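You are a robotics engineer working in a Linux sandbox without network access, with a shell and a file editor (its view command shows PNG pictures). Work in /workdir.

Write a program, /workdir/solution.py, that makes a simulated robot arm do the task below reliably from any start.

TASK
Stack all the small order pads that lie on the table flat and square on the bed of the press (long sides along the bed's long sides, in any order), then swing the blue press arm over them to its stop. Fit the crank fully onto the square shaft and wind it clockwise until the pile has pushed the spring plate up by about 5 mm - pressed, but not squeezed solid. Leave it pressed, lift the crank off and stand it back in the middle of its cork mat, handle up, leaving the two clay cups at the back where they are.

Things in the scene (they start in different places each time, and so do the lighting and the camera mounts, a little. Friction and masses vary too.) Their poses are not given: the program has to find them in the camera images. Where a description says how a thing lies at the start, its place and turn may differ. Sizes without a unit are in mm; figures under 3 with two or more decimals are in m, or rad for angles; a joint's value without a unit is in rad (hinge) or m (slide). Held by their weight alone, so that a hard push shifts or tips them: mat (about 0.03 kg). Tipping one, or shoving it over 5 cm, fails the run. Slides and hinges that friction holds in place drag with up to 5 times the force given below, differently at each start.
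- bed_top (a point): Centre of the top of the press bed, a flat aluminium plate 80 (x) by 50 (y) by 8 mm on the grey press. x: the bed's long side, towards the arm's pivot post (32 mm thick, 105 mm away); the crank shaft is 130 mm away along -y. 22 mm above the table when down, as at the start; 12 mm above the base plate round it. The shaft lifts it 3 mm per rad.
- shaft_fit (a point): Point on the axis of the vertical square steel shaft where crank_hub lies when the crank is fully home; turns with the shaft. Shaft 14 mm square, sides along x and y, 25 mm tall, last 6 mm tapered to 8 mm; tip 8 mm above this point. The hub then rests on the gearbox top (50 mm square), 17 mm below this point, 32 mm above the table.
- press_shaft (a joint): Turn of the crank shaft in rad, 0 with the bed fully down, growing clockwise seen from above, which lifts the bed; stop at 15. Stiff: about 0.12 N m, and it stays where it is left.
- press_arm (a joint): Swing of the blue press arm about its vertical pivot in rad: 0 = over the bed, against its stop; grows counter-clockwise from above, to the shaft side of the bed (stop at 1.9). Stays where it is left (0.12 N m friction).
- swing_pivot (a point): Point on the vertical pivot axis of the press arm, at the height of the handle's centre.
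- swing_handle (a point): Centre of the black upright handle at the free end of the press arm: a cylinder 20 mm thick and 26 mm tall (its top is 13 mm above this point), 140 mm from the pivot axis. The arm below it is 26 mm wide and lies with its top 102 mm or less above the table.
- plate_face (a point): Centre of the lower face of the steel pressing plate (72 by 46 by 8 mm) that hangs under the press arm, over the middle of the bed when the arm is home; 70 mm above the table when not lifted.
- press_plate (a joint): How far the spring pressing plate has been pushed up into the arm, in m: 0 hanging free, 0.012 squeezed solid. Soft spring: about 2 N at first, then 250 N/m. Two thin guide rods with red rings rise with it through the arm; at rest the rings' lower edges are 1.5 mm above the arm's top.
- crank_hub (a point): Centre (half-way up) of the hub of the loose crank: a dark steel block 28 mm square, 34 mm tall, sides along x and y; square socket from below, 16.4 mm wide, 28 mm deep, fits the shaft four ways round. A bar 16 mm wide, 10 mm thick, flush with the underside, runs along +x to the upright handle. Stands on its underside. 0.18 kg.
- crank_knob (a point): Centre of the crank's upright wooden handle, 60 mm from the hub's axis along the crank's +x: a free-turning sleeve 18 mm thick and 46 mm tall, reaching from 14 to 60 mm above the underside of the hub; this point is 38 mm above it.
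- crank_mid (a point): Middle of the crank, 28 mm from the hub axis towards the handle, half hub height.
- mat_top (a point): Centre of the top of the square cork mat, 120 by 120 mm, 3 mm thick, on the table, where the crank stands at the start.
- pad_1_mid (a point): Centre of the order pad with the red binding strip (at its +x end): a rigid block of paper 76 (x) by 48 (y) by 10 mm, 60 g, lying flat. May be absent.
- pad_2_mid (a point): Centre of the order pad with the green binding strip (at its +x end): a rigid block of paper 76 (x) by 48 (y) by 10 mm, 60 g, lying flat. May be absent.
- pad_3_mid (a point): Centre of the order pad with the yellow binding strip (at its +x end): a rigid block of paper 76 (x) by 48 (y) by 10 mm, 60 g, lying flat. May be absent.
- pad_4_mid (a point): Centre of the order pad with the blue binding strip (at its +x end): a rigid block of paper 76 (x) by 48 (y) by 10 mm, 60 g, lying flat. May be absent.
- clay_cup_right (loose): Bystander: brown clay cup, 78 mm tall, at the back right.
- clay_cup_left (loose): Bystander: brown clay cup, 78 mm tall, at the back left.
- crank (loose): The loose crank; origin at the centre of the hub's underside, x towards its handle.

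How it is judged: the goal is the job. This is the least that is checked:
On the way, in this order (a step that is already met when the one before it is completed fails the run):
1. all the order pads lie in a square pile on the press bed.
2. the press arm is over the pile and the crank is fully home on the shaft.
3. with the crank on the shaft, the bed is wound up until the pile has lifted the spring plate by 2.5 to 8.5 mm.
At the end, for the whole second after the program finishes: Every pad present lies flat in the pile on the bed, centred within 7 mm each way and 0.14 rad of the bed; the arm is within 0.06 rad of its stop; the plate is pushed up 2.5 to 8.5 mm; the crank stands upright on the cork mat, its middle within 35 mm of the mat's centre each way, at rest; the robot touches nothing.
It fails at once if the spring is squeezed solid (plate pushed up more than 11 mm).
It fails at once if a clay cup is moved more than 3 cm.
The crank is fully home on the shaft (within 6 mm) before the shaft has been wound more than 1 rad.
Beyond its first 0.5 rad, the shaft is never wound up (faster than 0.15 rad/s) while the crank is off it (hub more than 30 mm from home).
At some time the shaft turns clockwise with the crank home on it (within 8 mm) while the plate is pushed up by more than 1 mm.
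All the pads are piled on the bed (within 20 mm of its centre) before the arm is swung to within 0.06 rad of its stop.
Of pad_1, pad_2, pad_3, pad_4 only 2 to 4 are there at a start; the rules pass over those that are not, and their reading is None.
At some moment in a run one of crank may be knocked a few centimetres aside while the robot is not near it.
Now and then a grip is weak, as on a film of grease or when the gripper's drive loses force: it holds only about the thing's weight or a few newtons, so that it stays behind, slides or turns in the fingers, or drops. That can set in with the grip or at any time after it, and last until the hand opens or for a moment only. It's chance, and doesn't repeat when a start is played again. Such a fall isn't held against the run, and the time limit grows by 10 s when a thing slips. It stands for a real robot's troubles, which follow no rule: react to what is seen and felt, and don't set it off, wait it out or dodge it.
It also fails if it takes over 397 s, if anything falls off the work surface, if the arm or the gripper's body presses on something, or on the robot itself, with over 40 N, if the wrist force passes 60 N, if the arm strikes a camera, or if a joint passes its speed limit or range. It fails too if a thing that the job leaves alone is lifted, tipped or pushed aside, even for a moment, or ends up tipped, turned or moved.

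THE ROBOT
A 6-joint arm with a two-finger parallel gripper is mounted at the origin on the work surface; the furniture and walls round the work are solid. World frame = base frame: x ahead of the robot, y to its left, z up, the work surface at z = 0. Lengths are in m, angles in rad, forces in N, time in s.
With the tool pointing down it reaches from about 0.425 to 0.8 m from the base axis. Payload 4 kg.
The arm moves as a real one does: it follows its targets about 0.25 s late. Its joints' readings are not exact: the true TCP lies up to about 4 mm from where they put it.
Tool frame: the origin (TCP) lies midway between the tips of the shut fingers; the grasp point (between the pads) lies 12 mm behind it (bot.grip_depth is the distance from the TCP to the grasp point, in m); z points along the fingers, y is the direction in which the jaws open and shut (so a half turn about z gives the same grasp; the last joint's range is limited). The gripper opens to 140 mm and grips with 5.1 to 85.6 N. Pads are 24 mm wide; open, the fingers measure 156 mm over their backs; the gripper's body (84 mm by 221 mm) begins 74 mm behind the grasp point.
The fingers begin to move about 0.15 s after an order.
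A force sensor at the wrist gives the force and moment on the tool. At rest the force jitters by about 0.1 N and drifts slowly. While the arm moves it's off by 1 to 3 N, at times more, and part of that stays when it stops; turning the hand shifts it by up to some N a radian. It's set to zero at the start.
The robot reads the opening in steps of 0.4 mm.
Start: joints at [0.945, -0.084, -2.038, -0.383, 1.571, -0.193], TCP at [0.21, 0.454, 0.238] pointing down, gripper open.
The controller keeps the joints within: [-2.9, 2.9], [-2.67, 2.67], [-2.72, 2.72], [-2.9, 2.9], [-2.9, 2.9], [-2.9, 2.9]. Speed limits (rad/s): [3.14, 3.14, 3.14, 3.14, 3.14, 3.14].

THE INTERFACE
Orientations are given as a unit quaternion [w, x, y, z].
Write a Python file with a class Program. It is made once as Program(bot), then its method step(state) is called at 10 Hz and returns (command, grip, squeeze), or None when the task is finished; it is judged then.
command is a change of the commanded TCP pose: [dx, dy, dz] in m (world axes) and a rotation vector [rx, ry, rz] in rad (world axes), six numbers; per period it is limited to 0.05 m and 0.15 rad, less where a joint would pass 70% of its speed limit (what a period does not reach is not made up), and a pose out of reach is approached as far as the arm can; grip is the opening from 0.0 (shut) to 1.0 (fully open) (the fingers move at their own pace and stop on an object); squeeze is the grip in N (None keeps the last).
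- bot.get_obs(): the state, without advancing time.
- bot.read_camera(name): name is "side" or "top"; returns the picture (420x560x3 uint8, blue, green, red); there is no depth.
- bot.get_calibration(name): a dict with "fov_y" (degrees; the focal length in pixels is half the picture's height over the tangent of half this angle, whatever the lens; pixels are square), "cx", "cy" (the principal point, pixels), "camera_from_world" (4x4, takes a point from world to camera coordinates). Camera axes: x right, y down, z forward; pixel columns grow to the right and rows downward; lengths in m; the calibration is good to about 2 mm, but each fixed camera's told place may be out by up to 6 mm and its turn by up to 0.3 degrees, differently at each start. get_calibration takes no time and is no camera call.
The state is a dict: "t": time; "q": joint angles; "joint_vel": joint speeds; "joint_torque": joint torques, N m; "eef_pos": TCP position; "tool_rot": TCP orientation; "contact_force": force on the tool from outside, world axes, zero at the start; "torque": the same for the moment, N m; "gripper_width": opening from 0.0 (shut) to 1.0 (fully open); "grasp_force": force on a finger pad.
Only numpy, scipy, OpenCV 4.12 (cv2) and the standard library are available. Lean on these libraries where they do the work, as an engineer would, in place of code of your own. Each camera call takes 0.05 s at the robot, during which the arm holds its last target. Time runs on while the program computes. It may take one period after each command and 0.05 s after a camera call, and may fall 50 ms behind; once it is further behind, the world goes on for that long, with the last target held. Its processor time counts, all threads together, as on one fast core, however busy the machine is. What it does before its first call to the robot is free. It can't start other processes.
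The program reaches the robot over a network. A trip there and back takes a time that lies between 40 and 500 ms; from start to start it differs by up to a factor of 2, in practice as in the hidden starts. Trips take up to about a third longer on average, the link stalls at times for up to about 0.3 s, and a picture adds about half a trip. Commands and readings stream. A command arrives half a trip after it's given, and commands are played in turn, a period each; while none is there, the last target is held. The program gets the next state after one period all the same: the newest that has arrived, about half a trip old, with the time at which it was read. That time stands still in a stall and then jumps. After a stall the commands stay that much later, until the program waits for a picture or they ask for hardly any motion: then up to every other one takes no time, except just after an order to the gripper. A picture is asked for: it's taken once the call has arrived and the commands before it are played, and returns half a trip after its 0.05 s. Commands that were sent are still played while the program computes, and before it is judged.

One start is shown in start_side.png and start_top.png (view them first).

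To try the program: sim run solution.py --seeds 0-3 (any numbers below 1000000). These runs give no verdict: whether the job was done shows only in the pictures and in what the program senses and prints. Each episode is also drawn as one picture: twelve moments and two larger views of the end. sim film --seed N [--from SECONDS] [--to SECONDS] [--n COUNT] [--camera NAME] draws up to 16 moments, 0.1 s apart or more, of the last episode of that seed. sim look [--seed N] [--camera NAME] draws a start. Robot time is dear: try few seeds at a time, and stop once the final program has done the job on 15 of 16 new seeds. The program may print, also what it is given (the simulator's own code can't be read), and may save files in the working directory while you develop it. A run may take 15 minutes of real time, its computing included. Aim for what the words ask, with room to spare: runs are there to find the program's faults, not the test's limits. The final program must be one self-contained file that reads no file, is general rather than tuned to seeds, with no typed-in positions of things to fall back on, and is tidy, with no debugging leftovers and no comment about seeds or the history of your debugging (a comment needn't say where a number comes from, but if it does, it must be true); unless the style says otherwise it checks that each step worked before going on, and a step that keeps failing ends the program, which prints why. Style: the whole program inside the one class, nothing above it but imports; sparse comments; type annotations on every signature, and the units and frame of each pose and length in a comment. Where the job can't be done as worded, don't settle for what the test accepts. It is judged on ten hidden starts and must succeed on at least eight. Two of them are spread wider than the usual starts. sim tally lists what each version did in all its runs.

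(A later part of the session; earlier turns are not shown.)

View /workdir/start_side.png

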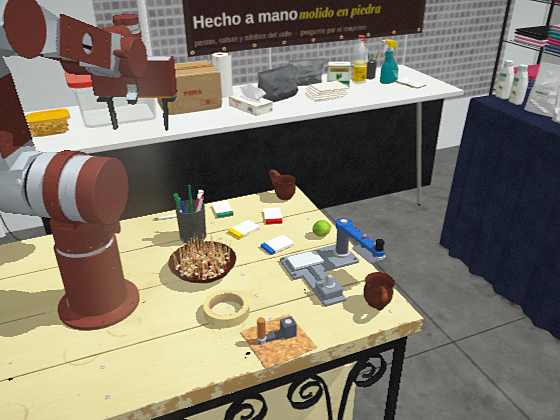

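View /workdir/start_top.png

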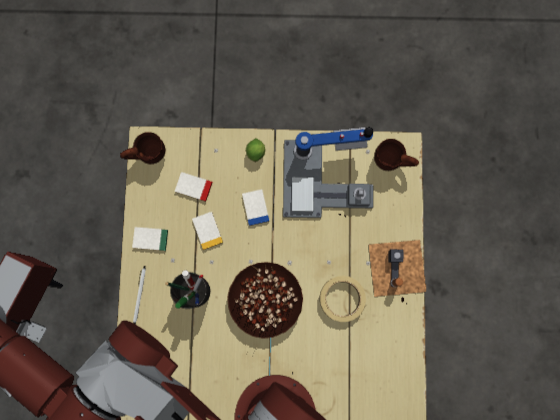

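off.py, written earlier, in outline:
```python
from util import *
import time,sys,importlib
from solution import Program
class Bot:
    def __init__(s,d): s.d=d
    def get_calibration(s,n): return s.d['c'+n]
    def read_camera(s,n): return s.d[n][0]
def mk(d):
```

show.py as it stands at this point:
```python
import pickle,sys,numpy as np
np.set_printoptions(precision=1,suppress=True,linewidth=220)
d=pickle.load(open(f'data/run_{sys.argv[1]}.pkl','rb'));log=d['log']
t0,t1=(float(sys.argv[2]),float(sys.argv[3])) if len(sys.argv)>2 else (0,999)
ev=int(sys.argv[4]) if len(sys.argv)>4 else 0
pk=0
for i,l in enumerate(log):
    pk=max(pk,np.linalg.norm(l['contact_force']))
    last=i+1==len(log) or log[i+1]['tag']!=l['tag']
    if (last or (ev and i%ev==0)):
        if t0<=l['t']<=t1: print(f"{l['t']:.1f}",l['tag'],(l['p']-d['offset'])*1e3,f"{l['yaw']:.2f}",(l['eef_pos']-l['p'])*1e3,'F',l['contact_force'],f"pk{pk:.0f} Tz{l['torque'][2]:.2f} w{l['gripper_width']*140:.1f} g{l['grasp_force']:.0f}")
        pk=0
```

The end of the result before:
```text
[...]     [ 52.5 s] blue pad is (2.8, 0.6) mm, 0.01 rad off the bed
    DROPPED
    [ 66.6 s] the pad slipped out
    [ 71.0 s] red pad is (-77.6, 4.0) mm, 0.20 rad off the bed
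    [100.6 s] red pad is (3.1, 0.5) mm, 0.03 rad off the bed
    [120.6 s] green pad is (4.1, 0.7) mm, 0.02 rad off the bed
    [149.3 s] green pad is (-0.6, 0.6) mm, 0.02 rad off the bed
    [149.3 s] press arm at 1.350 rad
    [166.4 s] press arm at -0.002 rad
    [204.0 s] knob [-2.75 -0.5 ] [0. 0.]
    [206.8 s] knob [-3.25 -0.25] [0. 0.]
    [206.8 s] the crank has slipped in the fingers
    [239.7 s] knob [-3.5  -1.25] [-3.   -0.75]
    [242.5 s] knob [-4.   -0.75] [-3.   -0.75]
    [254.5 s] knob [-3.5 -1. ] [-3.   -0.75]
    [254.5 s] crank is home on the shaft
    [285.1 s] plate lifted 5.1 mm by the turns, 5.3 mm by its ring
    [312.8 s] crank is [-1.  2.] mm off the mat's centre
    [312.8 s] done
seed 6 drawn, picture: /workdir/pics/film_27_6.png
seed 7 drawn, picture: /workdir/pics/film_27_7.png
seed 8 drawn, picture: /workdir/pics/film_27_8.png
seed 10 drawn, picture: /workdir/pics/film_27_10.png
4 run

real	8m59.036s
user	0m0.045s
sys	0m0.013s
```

```bash
cd /workdir; sim film --seed 10 --from 160 --to 174.3 --n 8; python3 - <<'E'
from off import *
d=pickle.load(open('data/run_4827.pkl','rb'));T=[q for q in d['pics'] if q[1]=='top']
print([round(q[0]) for q in T])
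a=np.hstack([cv2.resize(T[i][2][140:330,260:450],(475,475),interpolation=cv2.INTER_CUBIC) for i in(2,4,6)])
d=pickle.load(open('data/run_0291.pkl','rb'));T=[q for q in d['pics'] if q[1]=='top']
b=np.hstack([cv2.resize(T[i][2][140:330,260:450],(475,475),interpolation=cv2.INTER_CUBIC) for i in(4,5,-1)])
cv2.imwrite('pics/a.png',np.vstack([a,b]))
E
python3 show.py 0291 140 192 | grep -v mean_; python3 show.py 0291 245 258 4
```

View /workdir/pics/a.png

View /workdir/pics/film_27_10.png

```text
picture: /workdir/pics/part_1_10.png
[0, 52, 71, 101, 121, 149, 166, 225, 285, 313]
142.5 run/press_pile/fit_crank/fit_crank/pick_crank/right_crank/hover/hover/glide [ 343.1 -271.4   93. ] -1.57 [ 3.2 -4.7 -0.1] F [-0.5 -2.6 -2.3] pk5 Tz0.08 w28.6 g31
143.0 run/press_pile/fit_crank/fit_crank/pick_crank/right_crank/hover/hover/settle [ 343.1 -271.4   93. ] -1.57 [ 0.1 -0.6 -0.1] F [-0.5 -2.9 -2.4] pk4 Tz0.10 w28.6 g31
146.0 run/press_pile/fit_crank/fit_crank/pick_crank/right_crank [ 343.1 -271.4   93. ] -1.57 [-0.1 -0.7 -1.9] F [-1.  -1.9 -3.4] pk5 Tz0.06 w28.6 g31
147.1 run/press_pile/fit_crank/fit_crank/pick_crank/right_crank/move_z/glide [ 343.1 -271.4   42. ] -1.57 [ 0.1 -0.2 37.1] F [-0.5 -0.7 -3.2] pk4 Tz0.06 w28.6 g31
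148.0 run/press_pile/fit_crank/fit_crank/pick_crank/right_crank/move_z/settle [ 343.1 -271.4   42. ] -1.57 [ 0.  -0.2  0.5] F [-0.4 -1.2 -3.7] pk4 Tz0.03 w28.6 g31
152.5 run/press_pile/fit_crank/fit_crank/pick_crank/right_crank/lower [ 343.1 -271.4   33.9] -1.57 [-0.  -0.1  0. ] F [-1.2 -1.3  1.2] pk4 Tz0.18 w28.6 g31
153.2 run/press_pile/fit_crank/fit_crank/pick_crank/right_crank/lower/wait [ 343.1 -271.4   33.9] -1.57 [ 0.  -0.1 -0.3] F [-1.7 -1.5  7.3] pk8 Tz0.34 w28.6 g31
153.9 run/press_pile/fit_crank/fit_crank/pick_crank/right_crank/open [ 343.1 -271.4   33.9] -1.57 [-0.   0.3 -0.8] F [-0.5 -1.7 -1.4] pk7 Tz0.04 w46.8 g0
154.4 run/press_pile/fit_crank/fit_crank/pick_crank/right_crank/wait [ 343.1 -271.4   33.9] -1.57 [-0.   0.1 -0.1] F [-0.6 -1.3 -1.3] pk2 Tz0.05 w49.8 g0
155.3 run/press_pile/fit_crank/fit_crank/pick_crank/right_crank/glide [ 343.1 -318.    52. ] -1.57 [  0.6  36.8 -14. ] F [-0.6 -0.6 -2. ] pk2 Tz0.04 w49.8 g0
156.0 run/press_pile/fit_crank/fit_crank/pick_crank/right_crank/rise/glide [ 343.1 -318.   145. ] -1.57 [ -0.2   2.  -89.6] F [-0.5 -1.  -2.4] pk3 Tz0.04 w49.8 g0
159.0 run/press_pile/fit_crank/fit_crank/pick_crank/right_crank [ 343.1 -318.   145. ] -1.57 [-0.4  0.1  1.1] F [-0.2 -3.1 -1.1] pk3 Tz0.08 w49.8 g0
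162.4 run/press_pile/fit_crank/fit_crank/survey/glide [211.9 447.4 232.7] 1.14 [ 74.5 -46.9  -9.5] F [0.1 0.2 1. ] pk4 Tz-0.00 w49.8 g0
162.7 run/press_pile/fit_crank/fit_crank/survey/settle [211.9 447.4 232.7] 1.14 [ 26.9 -15.3  -4.2] F [-0.1  0.4 -0.5] pk2 Tz-0.00 w49.8 g0
167.2 run/press_pile/fit_crank/fit_crank/pick_crank/hover/hover/glide [ 342.1 -298.4  145. ] 0.07 [51.1 60.8  9.8] F [ 1.3 -1.  -0.7] pk3 Tz0.03 w52.0 g0
168.0 run/press_pile/fit_crank/fit_crank/pick_crank/hover/hover/settle [ 342.1 -298.4  145. ] 0.07 [0.8 0.7 0.3] F [ 1.1 -1.  -0.3] pk2 Tz0.04 w52.0 g0
169.5 run/press_pile/fit_crank/fit_crank/pick_crank/move_z/glide [ 342.1 -298.4   19. ] 0.07 [ 0.9 -1.2 71.2] F [ 0.4 -1.  -0.7] pk2 Tz0.06 w52.0 g0
170.5 run/press_pile/fit_crank/fit_crank/pick_crank/move_z/settle [ 342.1 -298.4   19. ] 0.07 [ 0.2 -0.4  0.5] F [ 1.  -1.1 -0.3] pk2 Tz0.04 w52.0 g0
171.2 run/press_pile/fit_crank/fit_crank/pick_crank/grasp/close [ 342.1 -298.4   19. ] 0.07 [-0.  -0.1  0. ] F [ 1.1 -1.2 -0.2] pk2 Tz0.05 w43.1 g0
171.3 run/press_pile/fit_crank/fit_crank/pick_crank/grasp/close/wait [ 342.1 -298.4   19. ] 0.07 [-0.1 -0.  -0. ] F [ 1.1 -1.3 -1. ] pk2 Tz0.04 w27.9 g16
172.3 run/press_pile/fit_crank/fit_crank/pick_crank/move_z/glide [ 342.1 -298.4   93. ] 0.07 [ -0.2   0.2 -48.2] F [ 1.1 -1.2 -2.5] pk4 Tz0.05 w27.9 g16
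173.4 run/press_pile/fit_crank/fit_crank/pick_crank/move_z/settle [ 342.1 -298.4   93. ] 0.07 [-0.1  0.3 -0.4] F [ 1.  -1.2 -2.8] pk3 Tz0.04 w27.9 g16
175.2 run/press_pile/fit_crank/fit_crank/hover/hover/glide [ 371.  -268.1   93. ] -1.59 [-10.2 -11.8   0.7] F [ 0.4 -2.1 -2.2] pk4 Tz0.10 w27.9 g16
175.9 run/press_pile/fit_crank/fit_crank/hover/hover/settle [ 371.  -268.1   93. ] -1.59 [-0.3 -0.9  0.7] F [-0.7 -2.9 -2.3] pk4 Tz0.08 w27.9 g16
177.7 run/press_pile/fit_crank/fit_crank/hover/hover/glide [ 492.6 -194.7   93. ] -1.59 [-54.  -39.   -0.2] F [-0.9 -3.1 -2.8] pk5 Tz0.09 w27.9 g16
178.4 run/press_pile/fit_crank/fit_crank/hover/hover/settle [ 492.6 -194.7   93. ] -1.59 [-1.2 -0.9 -0.1] F [-0.3 -2.8 -2.5] pk4 Tz0.08 w27.9 g16
179.2 run/press_pile/fit_crank/fit_crank/slide_on/move_z/glide [ 492.6 -194.7   76. ] -1.59 [-0.  0. 17.] F [-0.6 -2.8 -2.6] pk4 Tz0.10 w27.9 g16
180.0 run/press_pile/fit_crank/fit_crank/slide_on/move_z/settle [ 492.6 -194.7   76. ] -1.59 [ 0.1 -0.1  0.5] F [-0.5 -2.6 -2.7] pk4 Tz0.08 w27.9 g16
183.2 run/press_pile/fit_crank/fit_crank/slide_on/lower [ 492.6 -194.7   66.1] -1.59 [ 1.  -0.4  0. ] F [-3.2 -0.2  6.9] pk8 Tz0.09 w27.9 g16
183.9 run/press_pile/fit_crank/fit_crank/slide_on/lower/wait [ 492.6 -194.7   66.1] -1.59 [-0.3  0.1 -0.9] F [-0.4 -2.6 -2.6] pk11 Tz0.09 w27.9 g16
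184.8 run/press_pile/fit_crank/fit_crank/slide_on/glide [ 491.9 -194.    66.6] -1.59 [ 0.7 -0.7 -0.5] F [-0.4 -2.9 -2.7] pk4 Tz0.10 w27.9 g16
185.3 run/press_pile/fit_crank/fit_crank/slide_on/settle [ 491.9 -194.    66.6] -1.59 [ 0.6 -0.6  0.2] F [-0.5 -2.7 -2.8] pk4 Tz0.09 w27.9 g16
190.3 run/press_pile/fit_crank/fit_crank/slide_on/lower [ 491.9 -194.    48. ] -1.59 [ 0.8 -0.4  0. ] F [-1.7 -1.3  4.4] pk5 Tz0.05 w27.9 g16
191.0 run/press_pile/fit_crank/fit_crank/slide_on/lower/wait [ 491.9 -194.    48. ] -1.59 [ 0.7 -0.3  0. ] F [ 0.3 -3.2  2.4] pk10 Tz0.10 w27.9 g16
245.3 run/return_crank/set_crank_down/hover/hover/glide [ 447.2 -225.    93. ] -0.87 [35.3 22.9  0.1] F [ 0.9 -1.1 -2.2] pk4 Tz0.08 w27.9 g16
245.8 run/return_crank/set_crank_down/hover/hover/glide [ 416.5 -241.4   93. ] -1.40 [45.3 25.2  0.3] F [ 1.2 -2.5 -2.3] pk4 Tz0.09 w27.9 g16
246.1 run/return_crank/set_crank_down/hover/hover/glide [ 384.5 -255.4   93. ] -1.95 [50.8 23.3  0.5] F [-0.8 -2.5 -4. ] pk5 Tz0.07 w27.9 g16
246.6 run/return_crank/set_crank_down/hover/hover/glide [ 355.5 -265.4   93. ] -2.45 [47.1 17.1  0.8] F [ 0.6 -2.  -2.8] pk4 Tz0.07 w27.9 g16
247.0 run/return_crank/set_crank_down/hover/hover/glide [ 333.6 -271.4   93. ] -2.83 [38.2 10.7  1. ] F [-1.1 -2.4 -3.4] pk5 Tz0.06 w27.9 g16
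247.3 run/return_crank/set_crank_down/hover/hover/glide [ 322.8 -273.8   93. ] -3.02 [23.3  5.   1.2] F [-1.4 -1.9 -3.7] pk4 Tz0.05 w27.9 g16
247.5 run/return_crank/set_crank_down/hover/hover/glide [ 322.3 -273.9   93. ] -3.03 [17.6  3.4  1.2] F [-1.6 -1.5 -3.2] pk4 Tz0.05 w27.9 g16
247.8 run/return_crank/set_crank_down/hover/hover/settle [ 322.3 -273.9   93. ] -3.03 [6.4 0.6 1.3] F [-2.1 -1.9 -3.4] pk4 Tz0.02 w27.9 g16
248.1 run/return_crank/set_crank_down/hover/hover/settle [ 322.3 -273.9   93. ] -3.03 [ 1.1 -0.2  0.7] F [-2.1 -1.4 -2.9] pk4 Tz0.02 w27.9 g16
248.1 run/return_crank/set_crank_down/move_z/glide [ 322.3 -273.9   91.7] -3.03 [ 0.6 -0.1  1.7] F [-2.  -1.5 -2.9] pk4 Tz0.03 w27.9 g16
248.6 run/return_crank/set_crank_down/move_z/glide [ 322.3 -273.9   73. ] -3.03 [ 0.1 -0.  20.1] F [-1.9 -1.4 -2.9] pk4 Tz0.04 w27.9 g16
248.9 run/return_crank/set_crank_down/move_z/glide [ 322.3 -273.9   63.7] -3.03 [ 0.3 -0.3 24.6] F [-2.1 -1.8 -2.5] pk4 Tz0.02 w27.9 g16
249.0 run/return_crank/set_crank_down/move_z/settle [ 322.3 -273.9   63.7] -3.03 [ 0.2 -0.2 20.2] F [-1.9 -1.2 -2.5] pk3 Tz0.03 w27.9 g16
249.4 run/return_crank/set_crank_down/move_z/settle [ 322.3 -273.9   63.7] -3.03 [-0.1  0.1  2.7] F [-1.8 -1.7 -2.9] pk4 Tz0.02 w27.9 g16
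249.6 run/return_crank/set_crank_down/move_z/settle [ 322.3 -273.9   63.7] -3.03 [ 0.1 -0.2  0.5] F [-1.8 -1.8 -2.7] pk4 Tz0.01 w27.9 g16
249.8 run/return_crank/set_crank_down/mean_force [ 322.3 -273.9   63.7] -3.03 [ 0.1 -0.2  0.3] F [-1.8 -1.8 -2.6] pk4 Tz0.01 w27.9 g16
249.9 run/return_crank/set_crank_down/mean_force [ 322.3 -273.9   63.7] -3.03 [ 0.  -0.1  0.1] F [-1.9 -1.7 -2.7] pk4 Tz0.02 w27.9 g16
250.2 run/return_crank/set_crank_down [ 324.  -273.7   63.2] -3.03 [-1.7 -0.3  0.6] F [-1.9 -1.7 -2.7] pk4 Tz0.03 w27.9 g16
250.6 run/return_crank/set_crank_down [ 333.6 -272.6   59.4] -3.03 [-11.4  -1.3   4.2] F [-2.1 -1.9 -2.6] pk4 Tz0.03 w27.9 g16
251.0 run/return_crank/set_crank_down [ 344.6 -271.3   52.9] -3.03 [-16.6  -1.9   8.7] F [-1.7 -1.8 -2.6] pk4 Tz0.03 w27.9 g16
251.3 run/return_crank/set_crank_down [ 354.  -270.3   44.9] -3.03 [-15.6  -1.8  11.7] F [-1.8 -1.3 -2.7] pk4 Tz0.04 w27.9 g16
251.8 run/return_crank/set_crank_down [ 361.1 -269.4   36.7] -3.03 [-12.2  -1.5  12.7] F [-1.6 -1.7 -2.6] pk4 Tz0.04 w27.9 g16
252.2 run/return_crank/set_crank_down [ 366.  -268.9   29.3] -3.03 [-8.6 -1.1 11.9] F [-1.8 -1.6 -2.5] pk4 Tz0.03 w27.9 g16
252.6 run/return_crank/set_crank_down [ 368.8 -268.5   24. ] -3.03 [-5.3 -0.7  9.2] F [-2.1 -1.4 -3. ] pk4 Tz0.03 w27.9 g16
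253.0 run/return_crank/set_crank_down [ 369.7 -268.4   22. ] -3.03 [-2.3 -0.3  4.6] F [-1.9 -1.4 -2.5] pk4 Tz0.02 w27.9 g16
253.3 run/return_crank/set_crank_down/settle [ 369.7 -268.4   22. ] -3.03 [-0.4 -0.1  0.9] F [-1.7 -1.5 -2.7] pk4 Tz0.04 w27.9 g16
253.4 run/return_crank/set_crank_down/settle [ 369.7 -268.4   22. ] -3.03 [-0.3 -0.   0.5] F [-1.9 -1.7 -2.7] pk4 Tz0.02 w27.9 g16
253.8 run/return_crank/set_crank_down/lower/mean_force [ 369.7 -268.4   22. ] -3.03 [-0.  -0.   0.1] F [-1.9 -1.5 -2.6] pk4 Tz0.04 w27.9 g16
254.2 run/return_crank/set_crank_down/lower [ 369.7 -268.4   20.4] -3.03 [-0.  -0.   1.6] F [-1.9 -1.5 -2.5] pk4 Tz0.04 w27.9 g16
254.6 run/return_crank/set_crank_down/lower [ 369.7 -268.4   19.2] -3.03 [-0.  0.  2.] F [-1.9 -1.4 -2.8] pk4 Tz0.03 w27.9 g16
255.0 run/return_crank/set_crank_down/lower [ 369.7 -268.4   17.9] -3.03 [ 0. -0.  2.] F [-2.  -1.4 -2. ] pk4 Tz0.02 w27.9 g16
255.4 run/return_crank/set_crank_down/lower [ 369.7 -268.4   19.2] -3.03 [ 0.5 -0.5  0. ] F [-3.9  0.8  7.1] pk8 Tz-0.02 w27.9 g16
255.8 run/return_crank/set_crank_down/lower/wait [ 369.7 -268.4   19.2] -3.03 [ 1.1 -1.2 -0. ] F [-4.3  1.2 10.5] pk11 Tz-0.03 w27.9 g16
256.1 run/return_crank/set_crank_down/lower/wait [ 369.7 -268.4   19.2] -3.03 [ 0.6 -0.7  0. ] F [-1.4 -2.4  1. ] pk6 Tz0.04 w27.9 g16
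256.2 run/return_crank/set_crank_down/open [ 369.7 -268.4   19.2] -3.03 [ 0.4 -0.5  0. ] F [-1.3 -2.2  0.5] pk3 Tz0.06 w27.9 g16
256.5 run/return_crank/set_crank_down/open [ 369.7 -268.4   19.2] -3.03 [ 0.1 -0.1  0. ] F [-1.3 -2.3  0.7] pk3 Tz0.06 w27.9 g16
256.8 run/return_crank/set_crank_down/open [ 369.7 -268.4   19.2] -3.03 [-0.4  0.5 -0.5] F [-1.9 -1.6 -0.3] pk2 Tz0.04 w49.8 g0
256.9 run/return_crank/survey/rise/glide [ 369.7 -268.4   38.9] -3.03 [ -0.5   0.6 -20.2] F [-1.9 -1.6 -0.5] pk3 Tz0.03 w52.0 g0
257.4 run/return_crank/survey/rise/glide [ 369.7 -268.4  125.3] -3.03 [  -0.6    0.6 -106.2] F [-1.7 -1.5 -0.9] pk2 Tz0.02 w52.0 g0
257.6 run/return_crank/survey/rise/glide [ 369.7 -268.4  145. ] -3.03 [  -0.8    0.8 -113.1] F [-1.2 -1.4 -1.9] pk3 Tz0.04 w52.0 g0
257.8 run/return_crank/survey/glide [ 372.7 -264.7  145.5] -3.00 [ -3.5  -3.2 -80.1] F [-1.3 -1.9 -0.8] pk2 Tz0.03 w52.0 g0
```

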